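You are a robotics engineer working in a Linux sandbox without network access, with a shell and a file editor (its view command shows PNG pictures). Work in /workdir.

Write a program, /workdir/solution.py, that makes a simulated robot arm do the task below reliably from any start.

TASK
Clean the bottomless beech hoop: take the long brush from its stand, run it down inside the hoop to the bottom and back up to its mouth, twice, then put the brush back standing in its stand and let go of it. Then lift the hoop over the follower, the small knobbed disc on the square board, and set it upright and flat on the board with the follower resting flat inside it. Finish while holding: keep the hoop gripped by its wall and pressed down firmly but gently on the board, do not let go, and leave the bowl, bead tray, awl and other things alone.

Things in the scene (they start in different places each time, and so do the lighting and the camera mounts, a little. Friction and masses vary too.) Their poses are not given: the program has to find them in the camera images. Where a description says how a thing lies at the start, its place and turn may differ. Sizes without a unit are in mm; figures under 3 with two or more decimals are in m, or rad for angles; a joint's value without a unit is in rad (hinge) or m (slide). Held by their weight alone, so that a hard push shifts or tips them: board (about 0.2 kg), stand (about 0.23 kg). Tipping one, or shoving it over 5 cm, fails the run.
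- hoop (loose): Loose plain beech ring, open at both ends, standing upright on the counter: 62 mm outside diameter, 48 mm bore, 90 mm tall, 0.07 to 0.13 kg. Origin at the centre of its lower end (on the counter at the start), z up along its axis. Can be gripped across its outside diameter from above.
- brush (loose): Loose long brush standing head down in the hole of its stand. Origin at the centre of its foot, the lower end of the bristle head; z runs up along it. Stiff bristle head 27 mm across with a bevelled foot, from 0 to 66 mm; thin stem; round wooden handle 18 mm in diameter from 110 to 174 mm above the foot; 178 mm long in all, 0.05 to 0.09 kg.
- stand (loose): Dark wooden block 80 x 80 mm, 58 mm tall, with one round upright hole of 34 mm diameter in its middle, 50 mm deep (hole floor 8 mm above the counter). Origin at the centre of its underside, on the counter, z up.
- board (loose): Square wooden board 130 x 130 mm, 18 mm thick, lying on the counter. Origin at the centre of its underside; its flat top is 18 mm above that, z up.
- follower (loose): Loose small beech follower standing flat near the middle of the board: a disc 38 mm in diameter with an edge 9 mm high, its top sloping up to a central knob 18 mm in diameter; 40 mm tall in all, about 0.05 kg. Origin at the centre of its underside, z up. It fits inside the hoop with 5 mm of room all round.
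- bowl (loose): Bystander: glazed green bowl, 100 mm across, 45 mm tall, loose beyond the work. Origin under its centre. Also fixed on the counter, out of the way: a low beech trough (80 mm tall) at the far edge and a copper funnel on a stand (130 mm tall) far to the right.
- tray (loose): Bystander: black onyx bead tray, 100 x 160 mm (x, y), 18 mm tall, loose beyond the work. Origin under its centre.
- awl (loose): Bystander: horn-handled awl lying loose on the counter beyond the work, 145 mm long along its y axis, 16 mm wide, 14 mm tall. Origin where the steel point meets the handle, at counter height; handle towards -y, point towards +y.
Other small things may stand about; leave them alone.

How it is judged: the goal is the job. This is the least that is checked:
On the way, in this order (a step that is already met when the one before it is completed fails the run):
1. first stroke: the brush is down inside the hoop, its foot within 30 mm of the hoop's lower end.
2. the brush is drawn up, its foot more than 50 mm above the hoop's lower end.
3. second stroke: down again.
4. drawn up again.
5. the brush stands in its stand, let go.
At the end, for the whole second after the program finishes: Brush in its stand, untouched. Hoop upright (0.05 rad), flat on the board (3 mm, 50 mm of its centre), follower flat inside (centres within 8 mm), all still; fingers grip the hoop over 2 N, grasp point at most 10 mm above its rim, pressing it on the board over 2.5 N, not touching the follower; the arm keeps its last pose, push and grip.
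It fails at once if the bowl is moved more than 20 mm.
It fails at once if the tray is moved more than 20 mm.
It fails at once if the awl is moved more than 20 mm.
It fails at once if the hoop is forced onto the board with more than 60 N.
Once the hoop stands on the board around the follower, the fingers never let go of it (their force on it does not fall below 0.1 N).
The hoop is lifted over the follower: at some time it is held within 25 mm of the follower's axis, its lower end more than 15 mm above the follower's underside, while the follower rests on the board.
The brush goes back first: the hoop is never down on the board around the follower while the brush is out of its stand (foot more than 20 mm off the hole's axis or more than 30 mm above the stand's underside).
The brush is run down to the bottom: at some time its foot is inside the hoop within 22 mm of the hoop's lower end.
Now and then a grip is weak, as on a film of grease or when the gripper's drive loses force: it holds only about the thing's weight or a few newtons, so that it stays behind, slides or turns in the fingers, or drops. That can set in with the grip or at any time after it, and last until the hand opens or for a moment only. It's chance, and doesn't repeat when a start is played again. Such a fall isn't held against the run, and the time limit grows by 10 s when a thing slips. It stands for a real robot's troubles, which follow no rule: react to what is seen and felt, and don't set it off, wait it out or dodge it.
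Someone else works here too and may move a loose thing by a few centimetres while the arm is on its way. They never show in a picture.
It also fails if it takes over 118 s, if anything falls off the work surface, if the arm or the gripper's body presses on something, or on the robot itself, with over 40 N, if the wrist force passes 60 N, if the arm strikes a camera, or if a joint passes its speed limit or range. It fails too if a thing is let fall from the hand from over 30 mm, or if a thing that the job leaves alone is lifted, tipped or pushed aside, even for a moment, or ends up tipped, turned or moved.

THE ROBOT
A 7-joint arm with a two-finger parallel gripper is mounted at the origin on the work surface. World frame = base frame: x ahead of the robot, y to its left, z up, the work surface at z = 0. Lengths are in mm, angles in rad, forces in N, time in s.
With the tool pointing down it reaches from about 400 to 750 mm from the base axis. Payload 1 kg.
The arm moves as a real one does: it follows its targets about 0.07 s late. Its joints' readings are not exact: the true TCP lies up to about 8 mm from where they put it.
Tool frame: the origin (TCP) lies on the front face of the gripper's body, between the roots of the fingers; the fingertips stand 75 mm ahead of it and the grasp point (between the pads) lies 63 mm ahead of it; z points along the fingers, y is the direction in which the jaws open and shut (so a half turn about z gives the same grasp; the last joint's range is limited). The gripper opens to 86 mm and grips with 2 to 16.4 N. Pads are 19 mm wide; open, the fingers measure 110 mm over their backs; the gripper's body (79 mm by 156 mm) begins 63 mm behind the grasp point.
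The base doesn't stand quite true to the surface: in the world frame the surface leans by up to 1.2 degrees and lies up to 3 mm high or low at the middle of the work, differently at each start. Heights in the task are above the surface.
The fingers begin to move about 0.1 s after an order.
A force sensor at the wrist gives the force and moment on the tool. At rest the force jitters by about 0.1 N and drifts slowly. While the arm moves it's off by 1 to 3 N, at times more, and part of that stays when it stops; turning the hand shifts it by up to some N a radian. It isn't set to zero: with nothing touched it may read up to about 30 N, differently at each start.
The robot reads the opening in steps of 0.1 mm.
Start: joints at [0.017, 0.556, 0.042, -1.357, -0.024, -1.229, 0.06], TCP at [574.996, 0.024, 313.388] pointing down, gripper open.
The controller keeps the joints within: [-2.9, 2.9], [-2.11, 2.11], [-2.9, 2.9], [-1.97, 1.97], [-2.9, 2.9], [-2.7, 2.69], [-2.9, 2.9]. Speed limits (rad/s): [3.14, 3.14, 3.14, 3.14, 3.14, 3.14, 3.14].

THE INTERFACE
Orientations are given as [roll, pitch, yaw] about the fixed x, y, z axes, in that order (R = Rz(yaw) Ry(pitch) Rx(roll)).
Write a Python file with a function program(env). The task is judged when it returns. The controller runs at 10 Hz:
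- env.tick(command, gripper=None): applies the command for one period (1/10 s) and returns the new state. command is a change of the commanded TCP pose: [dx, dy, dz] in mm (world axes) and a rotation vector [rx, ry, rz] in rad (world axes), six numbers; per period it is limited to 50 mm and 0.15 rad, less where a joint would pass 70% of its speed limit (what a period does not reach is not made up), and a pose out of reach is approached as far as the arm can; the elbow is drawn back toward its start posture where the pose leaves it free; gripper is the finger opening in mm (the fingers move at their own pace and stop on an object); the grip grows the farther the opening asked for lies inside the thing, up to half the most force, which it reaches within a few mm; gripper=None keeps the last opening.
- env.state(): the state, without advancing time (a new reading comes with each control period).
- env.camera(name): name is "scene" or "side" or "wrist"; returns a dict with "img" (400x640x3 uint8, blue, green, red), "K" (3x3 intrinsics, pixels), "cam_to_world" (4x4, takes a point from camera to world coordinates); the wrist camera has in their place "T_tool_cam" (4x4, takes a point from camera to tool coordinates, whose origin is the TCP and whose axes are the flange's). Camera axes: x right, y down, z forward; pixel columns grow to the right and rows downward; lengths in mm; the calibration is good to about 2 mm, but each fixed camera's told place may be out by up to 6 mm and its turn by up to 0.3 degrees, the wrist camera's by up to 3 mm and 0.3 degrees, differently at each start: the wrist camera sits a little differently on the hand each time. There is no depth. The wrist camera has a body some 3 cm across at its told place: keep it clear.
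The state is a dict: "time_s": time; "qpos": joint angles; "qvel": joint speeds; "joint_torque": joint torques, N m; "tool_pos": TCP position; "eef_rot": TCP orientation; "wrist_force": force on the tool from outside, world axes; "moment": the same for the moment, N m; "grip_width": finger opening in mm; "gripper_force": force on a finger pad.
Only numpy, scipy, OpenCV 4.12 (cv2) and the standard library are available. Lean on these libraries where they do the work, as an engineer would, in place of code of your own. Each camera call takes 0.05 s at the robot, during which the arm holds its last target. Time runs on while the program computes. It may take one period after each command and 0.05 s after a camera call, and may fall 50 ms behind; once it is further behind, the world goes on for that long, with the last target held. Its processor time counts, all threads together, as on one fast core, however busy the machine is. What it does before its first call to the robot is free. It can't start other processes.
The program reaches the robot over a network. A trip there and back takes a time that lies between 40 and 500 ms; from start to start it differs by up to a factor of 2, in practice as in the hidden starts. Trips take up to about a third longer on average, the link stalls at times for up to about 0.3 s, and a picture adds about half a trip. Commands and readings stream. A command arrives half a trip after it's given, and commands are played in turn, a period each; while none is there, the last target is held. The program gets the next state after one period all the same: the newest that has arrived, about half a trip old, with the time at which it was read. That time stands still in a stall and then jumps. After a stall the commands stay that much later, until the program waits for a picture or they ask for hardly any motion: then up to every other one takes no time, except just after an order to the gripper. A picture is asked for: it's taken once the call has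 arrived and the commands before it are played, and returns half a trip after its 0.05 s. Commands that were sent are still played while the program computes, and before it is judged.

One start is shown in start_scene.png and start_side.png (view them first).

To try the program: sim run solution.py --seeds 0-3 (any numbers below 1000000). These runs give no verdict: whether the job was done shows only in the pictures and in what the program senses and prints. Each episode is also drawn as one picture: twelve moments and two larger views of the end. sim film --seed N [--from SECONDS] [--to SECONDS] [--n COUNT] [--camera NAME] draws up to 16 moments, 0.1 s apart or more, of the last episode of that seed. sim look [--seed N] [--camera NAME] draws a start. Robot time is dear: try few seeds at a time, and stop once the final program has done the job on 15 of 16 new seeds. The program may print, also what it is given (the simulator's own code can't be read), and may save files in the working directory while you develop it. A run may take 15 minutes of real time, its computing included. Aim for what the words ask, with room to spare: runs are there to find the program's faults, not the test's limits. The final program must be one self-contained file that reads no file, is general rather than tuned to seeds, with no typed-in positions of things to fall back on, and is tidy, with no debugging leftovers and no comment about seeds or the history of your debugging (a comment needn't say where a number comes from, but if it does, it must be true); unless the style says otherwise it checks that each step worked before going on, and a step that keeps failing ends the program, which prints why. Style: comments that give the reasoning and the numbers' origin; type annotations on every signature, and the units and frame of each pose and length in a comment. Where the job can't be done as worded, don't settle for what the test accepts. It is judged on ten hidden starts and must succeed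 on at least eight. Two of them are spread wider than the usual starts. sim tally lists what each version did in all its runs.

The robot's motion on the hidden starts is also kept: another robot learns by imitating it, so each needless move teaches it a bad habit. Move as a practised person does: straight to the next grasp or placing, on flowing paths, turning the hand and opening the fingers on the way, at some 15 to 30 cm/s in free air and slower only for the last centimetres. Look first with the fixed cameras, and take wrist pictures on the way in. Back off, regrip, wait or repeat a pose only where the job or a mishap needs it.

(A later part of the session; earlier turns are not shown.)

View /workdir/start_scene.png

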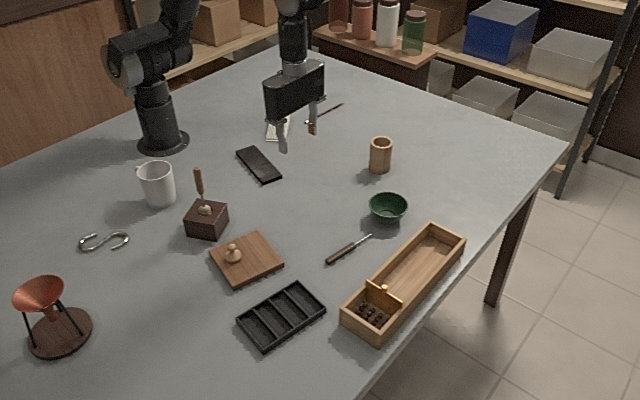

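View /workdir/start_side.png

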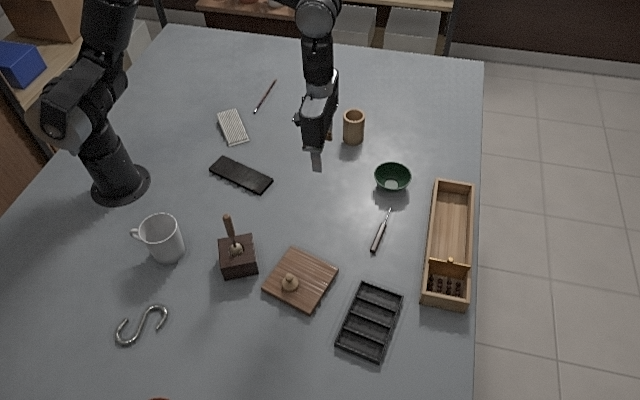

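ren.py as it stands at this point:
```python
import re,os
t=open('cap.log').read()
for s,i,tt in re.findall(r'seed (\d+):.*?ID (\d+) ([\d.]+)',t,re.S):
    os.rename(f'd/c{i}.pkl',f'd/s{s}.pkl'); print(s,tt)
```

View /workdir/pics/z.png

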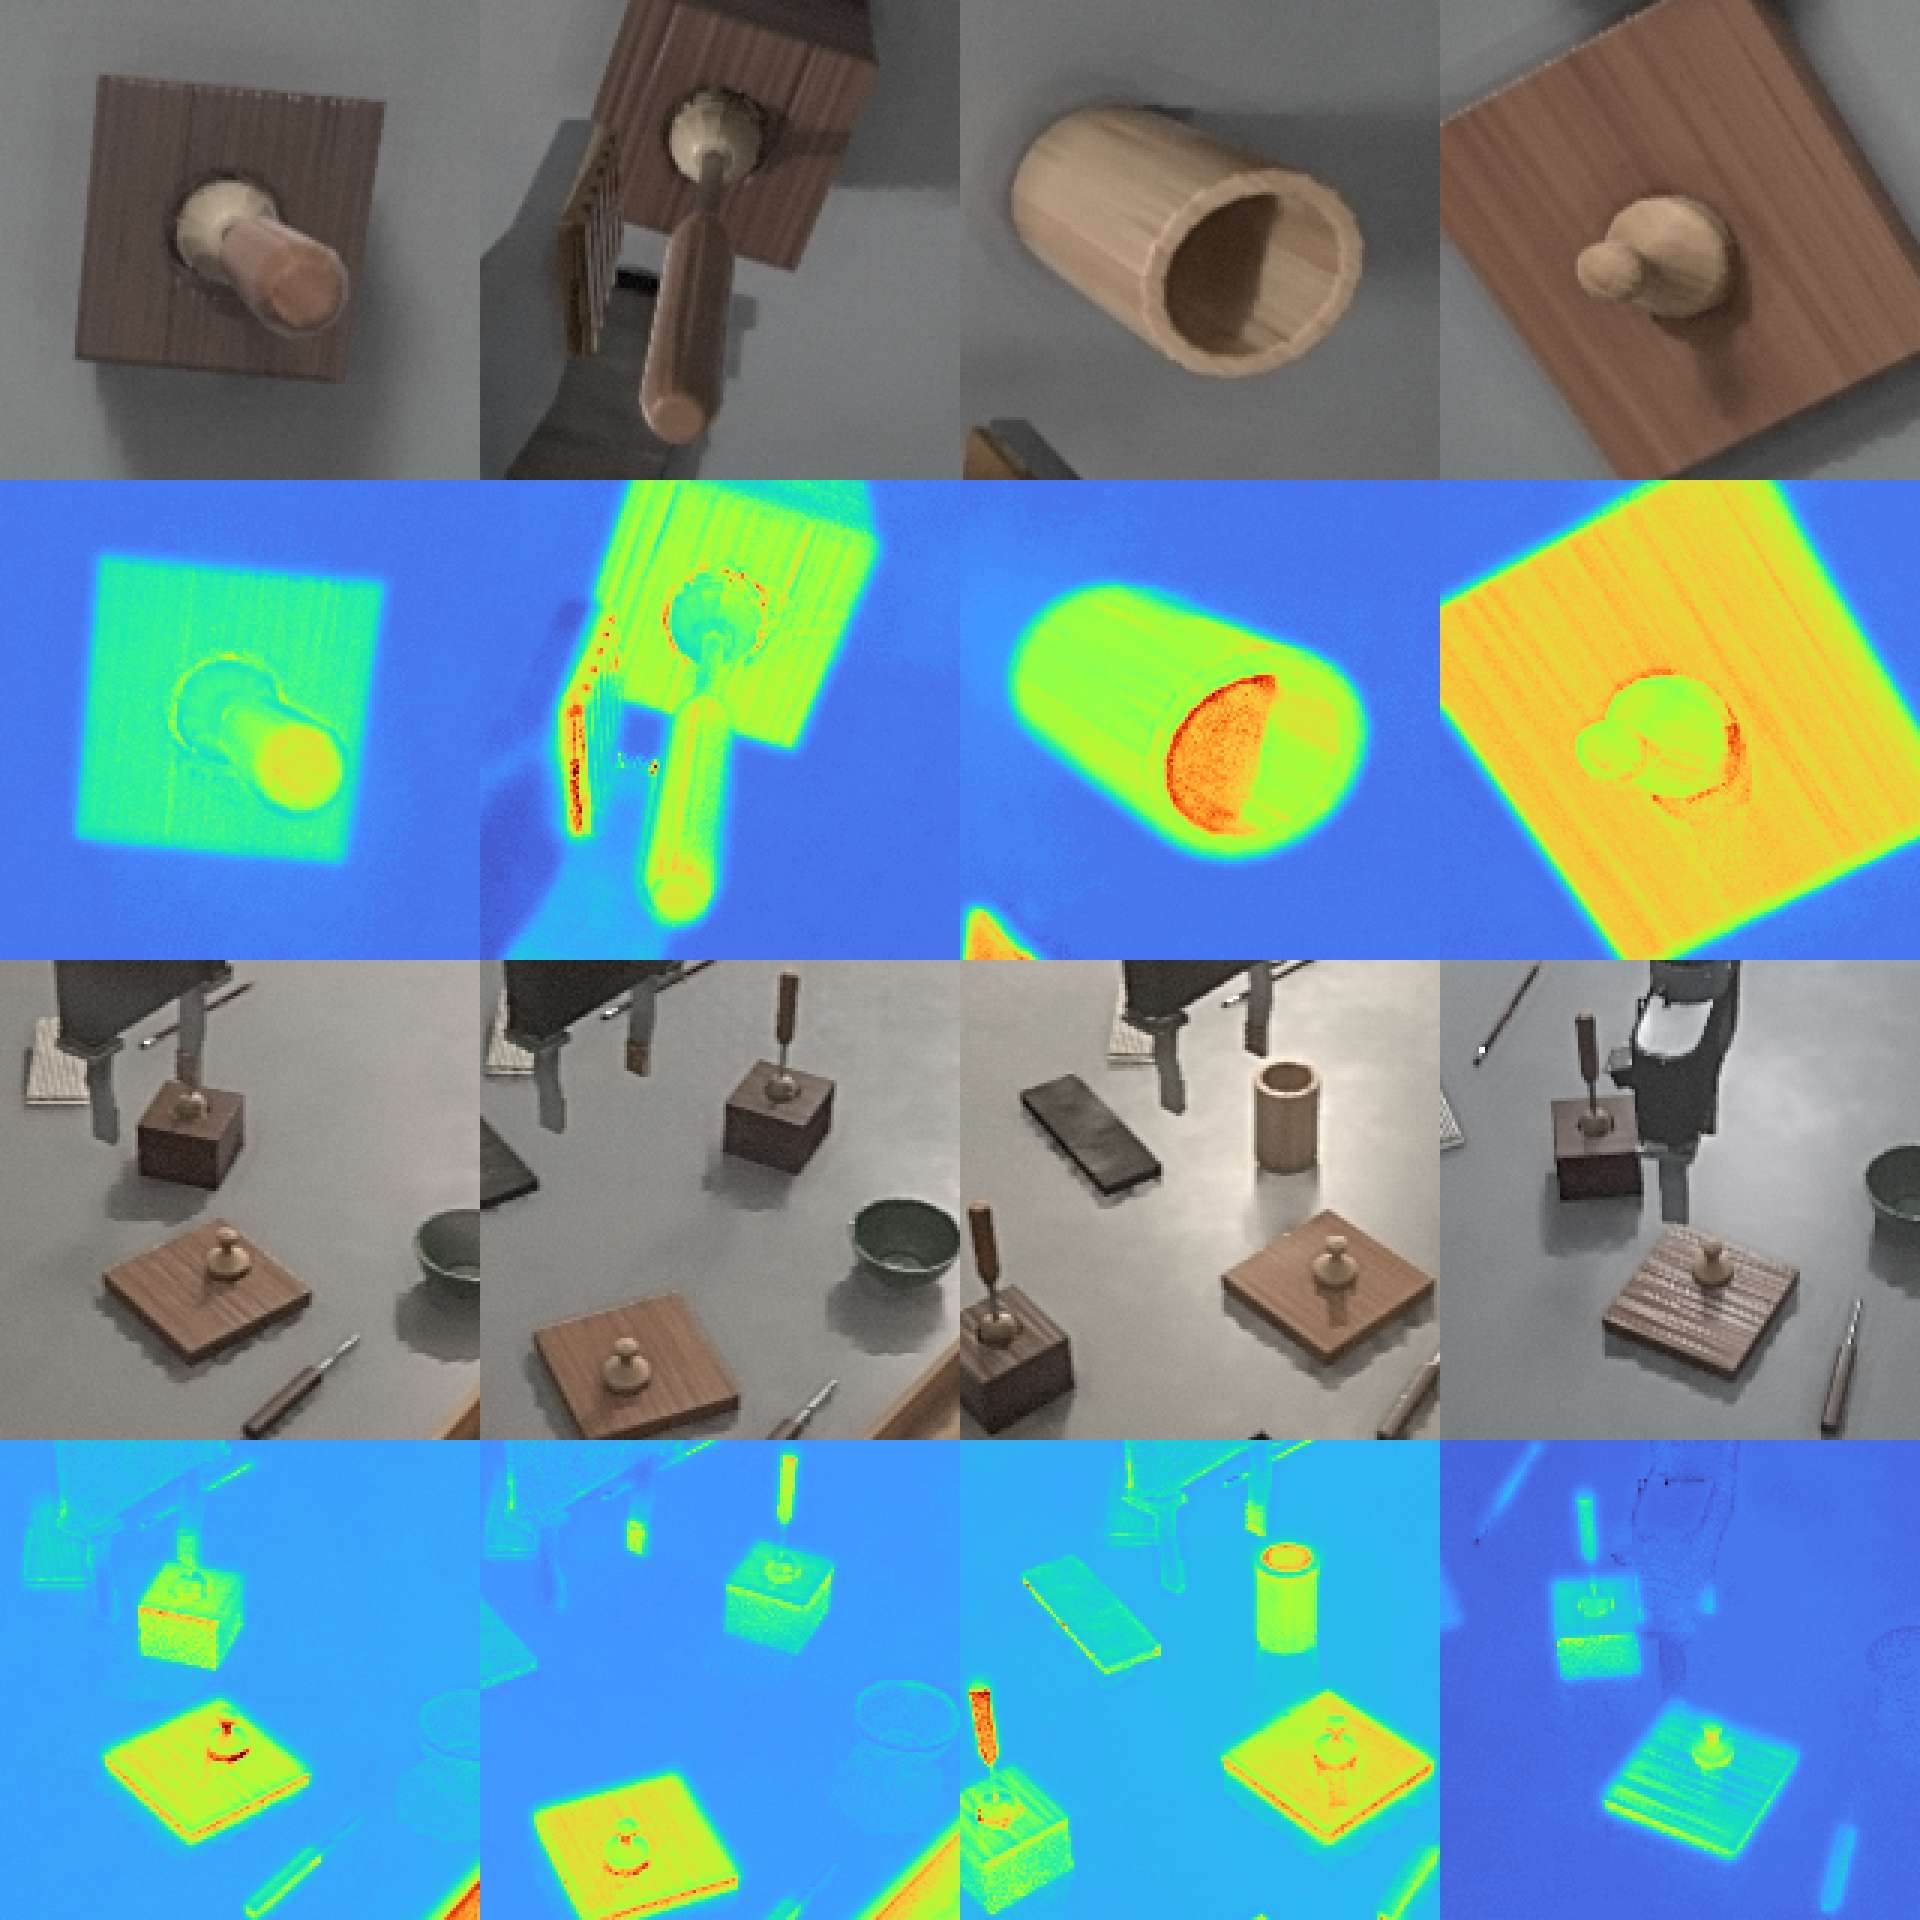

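```bash
cd /workdir; cat > vis.py <<'E'
from __future__ import annotations
from dataclasses import dataclass, field
from typing import Any, Callable, Sequence
import cv2
import numpy as np
from scipy.optimize import least_squares
from scipy.spatial.transform import Rotation
cv2.setNumThreads(1)
Array = np.ndarray

def pose_of(position, rotvec=(0,0,0)):
    pose=np.eye(4); pose[:3,:3]=cv2.Rodrigues(np.array(rotvec,float))[0]; pose[:3,3]=position
    return pose
def apply(pose,p): return np.asarray(p,float)@pose[:3,:3].T+pose[:3,3]
def turned(*profile):
    a=np.linspace(0,2*np.pi,48,endpoint=False)
    return np.vstack([np.c_[r*np.cos(a),r*np.sin(a),np.full_like(a,z)] for r,z in profile])
def box(xs,ys,zs): return np.array([(x,y,z) for x in xs for y in ys for z in zs],float)
PLAIN,WARM,PALE=0,1,2
@dataclass
class Part:
    points: Array
    look: int
    solid: bool=True
@dataclass
class Model:
    name:str
    parts:list
    pivot:float
    square:bool=False
HOOP=Model('hoop',[Part(turned((31,0),(31,90)),WARM),Part(turned((31,90)),PLAIN,False),Part(turned((24,90)),PLAIN,False)],90)
STAND=Model('stand',[Part(box((-40,40),(-40,40),(0,58)),WARM),Part(box((-40,40),(-40,40),(58,)),PLAIN,False)],58,True)
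BOARD=Model('board',[Part(box((-65,65),(-65,65),(0,18)),WARM),Part(box((-65,65),(-65,65),(18,)),PLAIN,False)],18,True)
FOLLOWER=Model('follower',[Part(turned((19,0),(19,9),(6,19)),PALE),Part(turned((6,28),(9,32),(9,36),(6,40)),PALE)],9)
BRUSH=Model('brush',[Part(turned((10,0),(13.5,5),(13.5,60),(6,66)),PLAIN),Part(turned((6,106),(9,112),(9,174),(6,178)),WARM)],130)

class View:
    def __init__(self,img,K,cam_to_world):
        self.img=img; self.K=np.asarray(K); self.pose=np.asarray(cam_to_world)
        self.P=self.K@np.linalg.inv(self.pose)[:3]
        grey=np.median(img[100:300:4,160:480:4].reshape(-1,3),axis=0)
        mix=np.array([[.11,.59,.30],[-1,-1,2],[-1.5,1.5,0]])*(110/grey)
        self.colour=cv2.transform(img.astype(np.float32),mix)
        self.hidden=np.zeros(img.shape[:2],np.uint8)
        self._f=None
    def project(self,p):
        h=p@self.P[:,:3].T+self.P[:,3]
        return h[...,:2]/np.maximum(h[...,2:],1.)
    def hide(self,solids):
        self.hidden[:]=0
        for s in solids:
            hull=cv2.convexHull(np.clip(self.project(s),-5000,5000).astype(np.int32))
            cv2.fillConvexPoly(self.hidden,hull,1); cv2.polylines(self.hidden,[hull],True,1,5)
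    def sees(self,px):
        u,v=np.round(px).astype(int).T; h,w=self.hidden.shape
        return (u>2)&(v>2)&(u<w-3)&(v<h-3)&(self.hidden[v.clip(0,h-1),u.clip(0,w-1)]==0)
    def on_level(self,px,z):
        ray=np.c_[np.atleast_2d(px),np.ones(len(np.atleast_2d(px)))]@np.linalg.inv(self.K).T@self.pose[:3,:3].T
        return self.pose[:3,3]+ray*((z-self.pose[2,3])/ray[:,2:])
    @property
    def fields(self):
        if self._f is None:
            sm=cv2.GaussianBlur(self.colour,(0,0),1.0)
            gx=cv2.Sobel(sm,-1,1,0,scale=1/8); gy=cv2.Sobel(sm,-1,0,1,scale=1/8)
            one=np.ones((1,3))
            xx,xy,yy=(cv2.transform(a*b,one) for a,b in((gx,gx),(gx,gy),(gy,gy)))
            n=1/(xx+yy+3.**2)
            ch=[(xx-yy)*n,2*xy*n]
            self._f=[cv2.merge(ch+[np.zeros_like(n)]*2)]
            for wx,wy in((gx[...,1],gy[...,1]),(gx[...,0]+gx[...,2],gy[...,0]+gy[...,2])):
                wx=np.ascontiguousarray(wx);wy=np.ascontiguousarray(wy)
                m=1/np.sqrt(wx*wx+wy*wy+3.**2)
                self._f.append(cv2.merge(ch+[wx*m,wy*m]))
        return self._f

def outline(model,pose,view,count):
    hulls=[]
    for part in model.parts:
        w=apply(pose,part.points); px=view.project(w).astype(np.float32)
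        idx=cv2.convexHull(px,returnPoints=False)[:,0]; idx=np.r_[idx,idx[0]]
        step=np.diff(px[idx],axis=0); ln=np.linalg.norm(step,axis=1)+1e-9
        hulls.append((part,idx,px[idx],step/ln[:,None],np.r_[0,np.cumsum(ln)],np.linalg.norm(w.mean(0)-view.pose[:3,3])))
    spacing=sum(h[4][-1] for h in hulls)/count
    P,N,L=[],[],[]
    for part,idx,px,tan,arc,dist in hulls:
        s=np.arange(spacing/2,arc[-1],spacing); k=np.searchsorted(arc,s)-1
        f=((s-arc[k])/(arc[k+1]-arc[k]))[:,None]
        p=part.points[idx[k]]*(1-f)+part.points[idx[k+1]]*f
        q=view.project(apply(pose,p)); keep=np.ones(len(p),bool)
        for o,_,opx,otan,_,od in hulls:
            if o is part or not o.solid: continue
            depth=(np.c_[-otan[:,1],otan[:,0]][None]*(q[:,None]-opx[None,:-1])).sum(2).min(1)
            if not part.solid: keep&=np.abs(depth)>1.5
            elif od<dist: keep&=depth<-1.5
        P.append(p[keep]);N.append(np.c_[tan[k,1],-tan[k,0]][keep]);L.append(np.full(keep.sum(),part.look))
    return np.vstack(P),np.vstack(N),np.concatenate(L)

def match(model,pose,shifts,views,count=60):
    total=np.zeros(len(shifts))
    for v in views:
        p,n,look=outline(model,pose,v,count)
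        h=(apply(pose,p)@v.P[:,:3].T+v.P[:,3]).astype(np.float32); d=(shifts@v.P[:,:3].T).astype(np.float32)
        z=d[:,2:]+h[:,2]; U=(d[:,:1]+h[:,0])/z; V=(d[:,1:2]+h[:,1])/z
        w=np.c_[n[:,0]**2-n[:,1]**2,2*n[:,0]*n[:,1],-n].astype(np.float32)
        for l in np.unique(look):
            m=look==l
            g=cv2.remap(v.fields[l],np.ascontiguousarray(U[:,m]),np.ascontiguousarray(V[:,m]),cv2.INTER_NEAREST)
            total+=g.reshape(len(shifts),-1)@w[m].ravel()/(len(p)+(look>0).sum())
    return total/len(views)

def grid(reach,step,heights=(0,)):
    a=np.arange(-reach,reach+1e-6,step); return box(a,a,heights) if 0 else np.stack(np.meshgrid(a,a,heights),-1).reshape(-1,3).astype(float)

def search(model,poses,shifts,views,count=60):
    best=(-1,None)
    for pose in poses:
        s=match(model,pose,shifts,views,count); i=s.argmax()
        if s[i]>best[0]: best=(s[i],pose_of(shifts[i])@pose)
    return best

def edges(view,px,n,look,reach):
    s=np.arange(-reach-1,reach+1.01,.5)
    q=(px[:,None]+s[None,:,None]*n[:,None]).astype(np.float32)
    prof=cv2.remap(view.colour,q,None,cv2.INTER_LINEAR,borderMode=cv2.BORDER_REPLICATE)
    d=prof[:,:-2]-prof[:,2:]; s=s[1:-1]
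    e=np.sqrt(d[...,0]**2+d[...,1]**2+d[...,2]**2)
    gate=np.where((look==WARM)[:,None],np.clip(d[...,1]/3,.15,1),np.where((look==PALE)[:,None],np.clip((d[...,0]+d[...,2])/3,.3,1),1))
    peak=(e[:,1:-1]>=e[:,:-2])&(e[:,1:-1]>e[:,2:])
    rank=peak*np.sqrt(e*gate)[:,1:-1]*np.exp(-.5*(s[1:-1]/reach)**2)
    k=rank.argmax(1)+1; r=np.arange(len(k)); a,b,c=e[r,k-1],e[r,k],e[r,k+1]
    off=s[k]+.25*np.clip((a-c)/np.minimum(a-2*b+c,-1e-6),-1,1)
    strength=b*gate[r,k]*peak[r,k-1]
    return off,np.clip((strength-2)/8,0,1)

def refine(model,pose,views,sigma,prior=None,reaches=(4,3,2),count=160):
    prior=pose if prior is None else prior
    piv=np.array([0,0,model.pivot],float); sigma=np.array(sigma,float)
    c0=apply(prior,piv); R0=prior[:3,:3]
    def make(x):
        T=pose_of((0,0,0),x[3:]); T[:3,:3]=T[:3,:3]@R0; T[:3,3]=c0+x[:3]-T[:3,:3]@piv; return T
    x=np.r_[apply(pose,piv)-c0,cv2.Rodrigues(pose[:3,:3]@R0.T)[0].ravel()]
    for reach in reaches:
        T=make(x); obs=[]; tot=0
        for v in views:
            p,n,look=outline(model,T,v,count); px=v.project(apply(T,p)); m=v.sees(px); tot+=len(p)
            if m.sum()<8: continue
            off,w=edges(v,px[m],n[m],look[m],reach)
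            obs.append((v,p[m],n[m],px[m]+off[:,None]*n[m],w))
        if not obs: return pose,0,0
        def errs(x):
            T=make(x); return np.concatenate([((v.project(apply(T,p))-q)*n).sum(1) for v,p,n,q,w in obs])
        w=np.concatenate([o[4] for o in obs]); sc=reach/4
        def res(u):
            e=errs(u*sigma)/sc
            return np.r_[np.sqrt(w*np.log1p(e*e))*np.sign(e),u]
        x=least_squares(res,x/sigma,method='lm',max_nfev=40,xtol=1e-3,ftol=1e-3).x*sigma
    e=errs(x)
    return make(x),float(np.mean((np.abs(e)<1)*np.minimum(2*w,1))),len(e)/tot

def wood_spots(view):
    c=cv2.GaussianBlur(view.colour,(0,0),1.5)
    mask=((c[...,1]-.5*np.abs(c[...,2]))/(c[...,0]+25)>.09).astype(np.uint8)
    dist=cv2.distanceTransform(mask,cv2.DIST_L2,3)
    v,u=np.nonzero((dist>=cv2.dilate(dist,np.ones((15,15))))&(dist>5))
    out=[]
    for p in view.on_level(np.c_[u,v],30)[np.argsort(-dist[v,u])]:
        if 330<np.hypot(*p[:2])<830 and p[0]>200 and all(np.linalg.norm(p-o)>35 for o in out): out.append(p)
    return [p*[1,1,0] for p in out],mask

def draw(img,view,model,pose,S=1,col=(0,255,0)):
    p,n,l=outline(model,pose,view,120); px=view.project(apply(pose,p))
    for q,s in zip(px,view.sees(px)):
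        cv2.circle(img,tuple(np.round(((q+.5)*S-.5)*8).astype(int)),8 if S>1 else 4,col if s else (0,0,255),-1,cv2.LINE_AA,3)
E
cat > t1.py <<'E'
from vis import *
import pickle,time
ims=[]
for s in range(16):
    d=pickle.load(open(f'd/s{s}.pkl','rb')); t=time.process_time()
    vs=[View(d[n]['img'],d[n]['K'],d[n]['cam_to_world']) for n in('scene','side')]
    spots,mask=wood_spots(vs[0]); res={}
    txt=''
    for m in(HOOP,STAND,BOARD):
        c=sorted([search(m,[pose_of(p,(0,0,a)) for a in (np.arange(6)*np.pi/12 if m.square else [0])],grid(35,5),vs,40) for p in spots],key=lambda r:-r[0])
        far=[x[0] for x in c if np.linalg.norm(x[1][:2,3]-c[0][1][:2,3])>50]
        T,q,vis=refine(m,c[0][1],vs,[20,20,3,.01,.01,.3 if m.square else 1e-3])
        res[m.name]=T; txt+=f' {m.name} {T[:3,3].round()} sc {c[0][0]:.2f}/{far[0]:.2f} q{q:.2f}'
    sc,T=search(FOLLOWER,[pose_of(res['board'][:3,3]+[0,0,18])],grid(48,2),vs)
    print(s,len(spots),txt,'fol %.2f'%sc,(T[:2,3]-res['board'][:2,3]).round(),'%.2f'%(time.process_time()-t))
    im=d['scene']['img'].copy(); im[mask>0,0]=200
    for m in(HOOP,STAND,BOARD): draw(im,vs[0],m,res[m.name])
    draw(im,vs[0],FOLLOWER,T); ims.append(im[60:340,120:480])
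cv2.imwrite('pics/z.png',np.vstack([np.hstack(ims[i*4:i*4+4]) for i in range(4)]))
E
OMP_NUM_THREADS=1 python3 t1.py
```

View /workdir/pics/z.png

```text
0 5  hoop [ 567. -315.    9.] sc 0.85/0.34 q0.75 stand [523. 313.  12.] sc 0.55/0.45 q0.73 board [619. -15.  -2.] sc 0.86/0.34 q0.84 fol 0.35 [  8. -14.] 0.15
1 8  hoop [ 593. -291.   -3.] sc 0.88/0.32 q0.94 stand [620. -28.  -2.] sc 0.69/0.59 q0.91 board [594. 240.  -2.] sc 0.85/0.34 q0.91 fol 0.68 [0. 4.] 0.18
2 6  hoop [480.  13.  13.] sc 0.85/0.34 q0.91 stand [534. 355.  17.] sc 0.48/0.41 q0.71 board [ 595. -272.    9.] sc 0.76/0.27 q0.80 fol 0.49 [22.  8.] 0.12
3 5  hoop [ 553. -188.   -4.] sc 0.88/0.42 q0.98 stand [490.  36.  -2.] sc 0.73/0.53 q0.98 board [538. 311.   1.] sc 0.62/0.28 q0.79 fol 0.39 [28. 44.] 0.10
4 6  hoop [491. -12.  11.] sc 0.81/0.31 q0.75 stand [469. 280.  10.] sc 0.50/0.45 q0.70 board [ 486. -314.    5.] sc 0.75/0.24 q0.77 fol 0.31 [10. 10.] 0.11
5 8  hoop [487. 233.   3.] sc 0.54/0.30 q0.65 stand [ 604. -231.   -9.] sc 0.78/0.55 q0.70 board [417.  10.  -5.] sc 0.85/0.26 q0.77 fol 0.64 [-4. 14.] 0.12
6 6  hoop [485. 191.  17.] sc 0.55/0.30 q0.61 stand [ 494. -174.    6.] sc 0.62/0.51 q0.78 board [621.  79.   2.] sc 0.76/0.21 q0.91 fol 0.34 [ 4. 14.] 0.11
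7 6  hoop [ 600. -307.    2.] sc 0.87/0.34 q0.90 stand [422. 239.   3.] sc 0.76/0.48 q0.73 board [560.  81.   5.] sc 0.86/0.27 q0.87 fol 0.38 [-2. 34.] 0.11
8 6  hoop [562. 310. -19.] sc 0.75/0.34 q0.86 stand [603. -88. -18.] sc 0.56/0.48 q0.95 board [ 495. -253.  -17.] sc 0.83/0.22 q0.97 fol 0.76 [-28.   8.] 0.12
9 6  hoop [ 589. -245.    3.] sc 0.88/0.38 q0.89 stand [615. 192.   0.] sc 0.70/0.53 q0.89 board [543. -48.   3.] sc 0.88/0.37 q0.95 fol 0.63 [-8. 26.] 0.11
10 6  hoop [ 587. -297.  -15.] sc 0.77/0.24 q0.93 stand [605. 308. -13.] sc 0.61/0.45 q0.90 board [426.  59. -15.] sc 0.80/0.29 q0.95 fol 0.64 [-12.  40.] 0.11
11 7  hoop [615. 270.   4.] sc 0.85/0.37 q0.74 stand [463. -66.   2.] sc 0.62/0.45 q0.62 board [ 456. -370.    4.] sc 0.86/0.26 q0.87 fol 0.54 [-28. -10.] 0.12
12 6  hoop [ 606. -204.   -9.] sc 0.85/0.39 q0.73 stand [550. 193.   4.] sc 0.48/0.44 q0.65 board [508. -15. -22.] sc 0.80/0.27 q0.82 fol 0.51 [ 8. -4.] 0.11
13 6  hoop [ 558. -301.   -8.] sc 0.89/0.37 q0.97 stand [520. 296.  -8.] sc 0.65/0.56 q0.83 board [626. 114.  -9.] sc 0.90/0.31 q0.98 fol 0.58 [-10.  22.] 0.11
14 6  hoop [ 484. -190.    1.] sc 0.79/0.34 q0.72 stand [579. -63.   2.] sc 0.64/0.41 q0.80 board [483. 304.  -7.] sc 0.60/0.24 q0.73 fol 0.26 [-8. 36.] 0.11
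15 6  hoop [423. 282.  -0.] sc 0.61/0.34 q0.69 stand [515.  34.  -8.] sc 0.76/0.44 q0.96 board [ 447. -182.  -14.] sc 0.84/0.31 q0.98 fol 0.51 [4. 8.] 0.11
```

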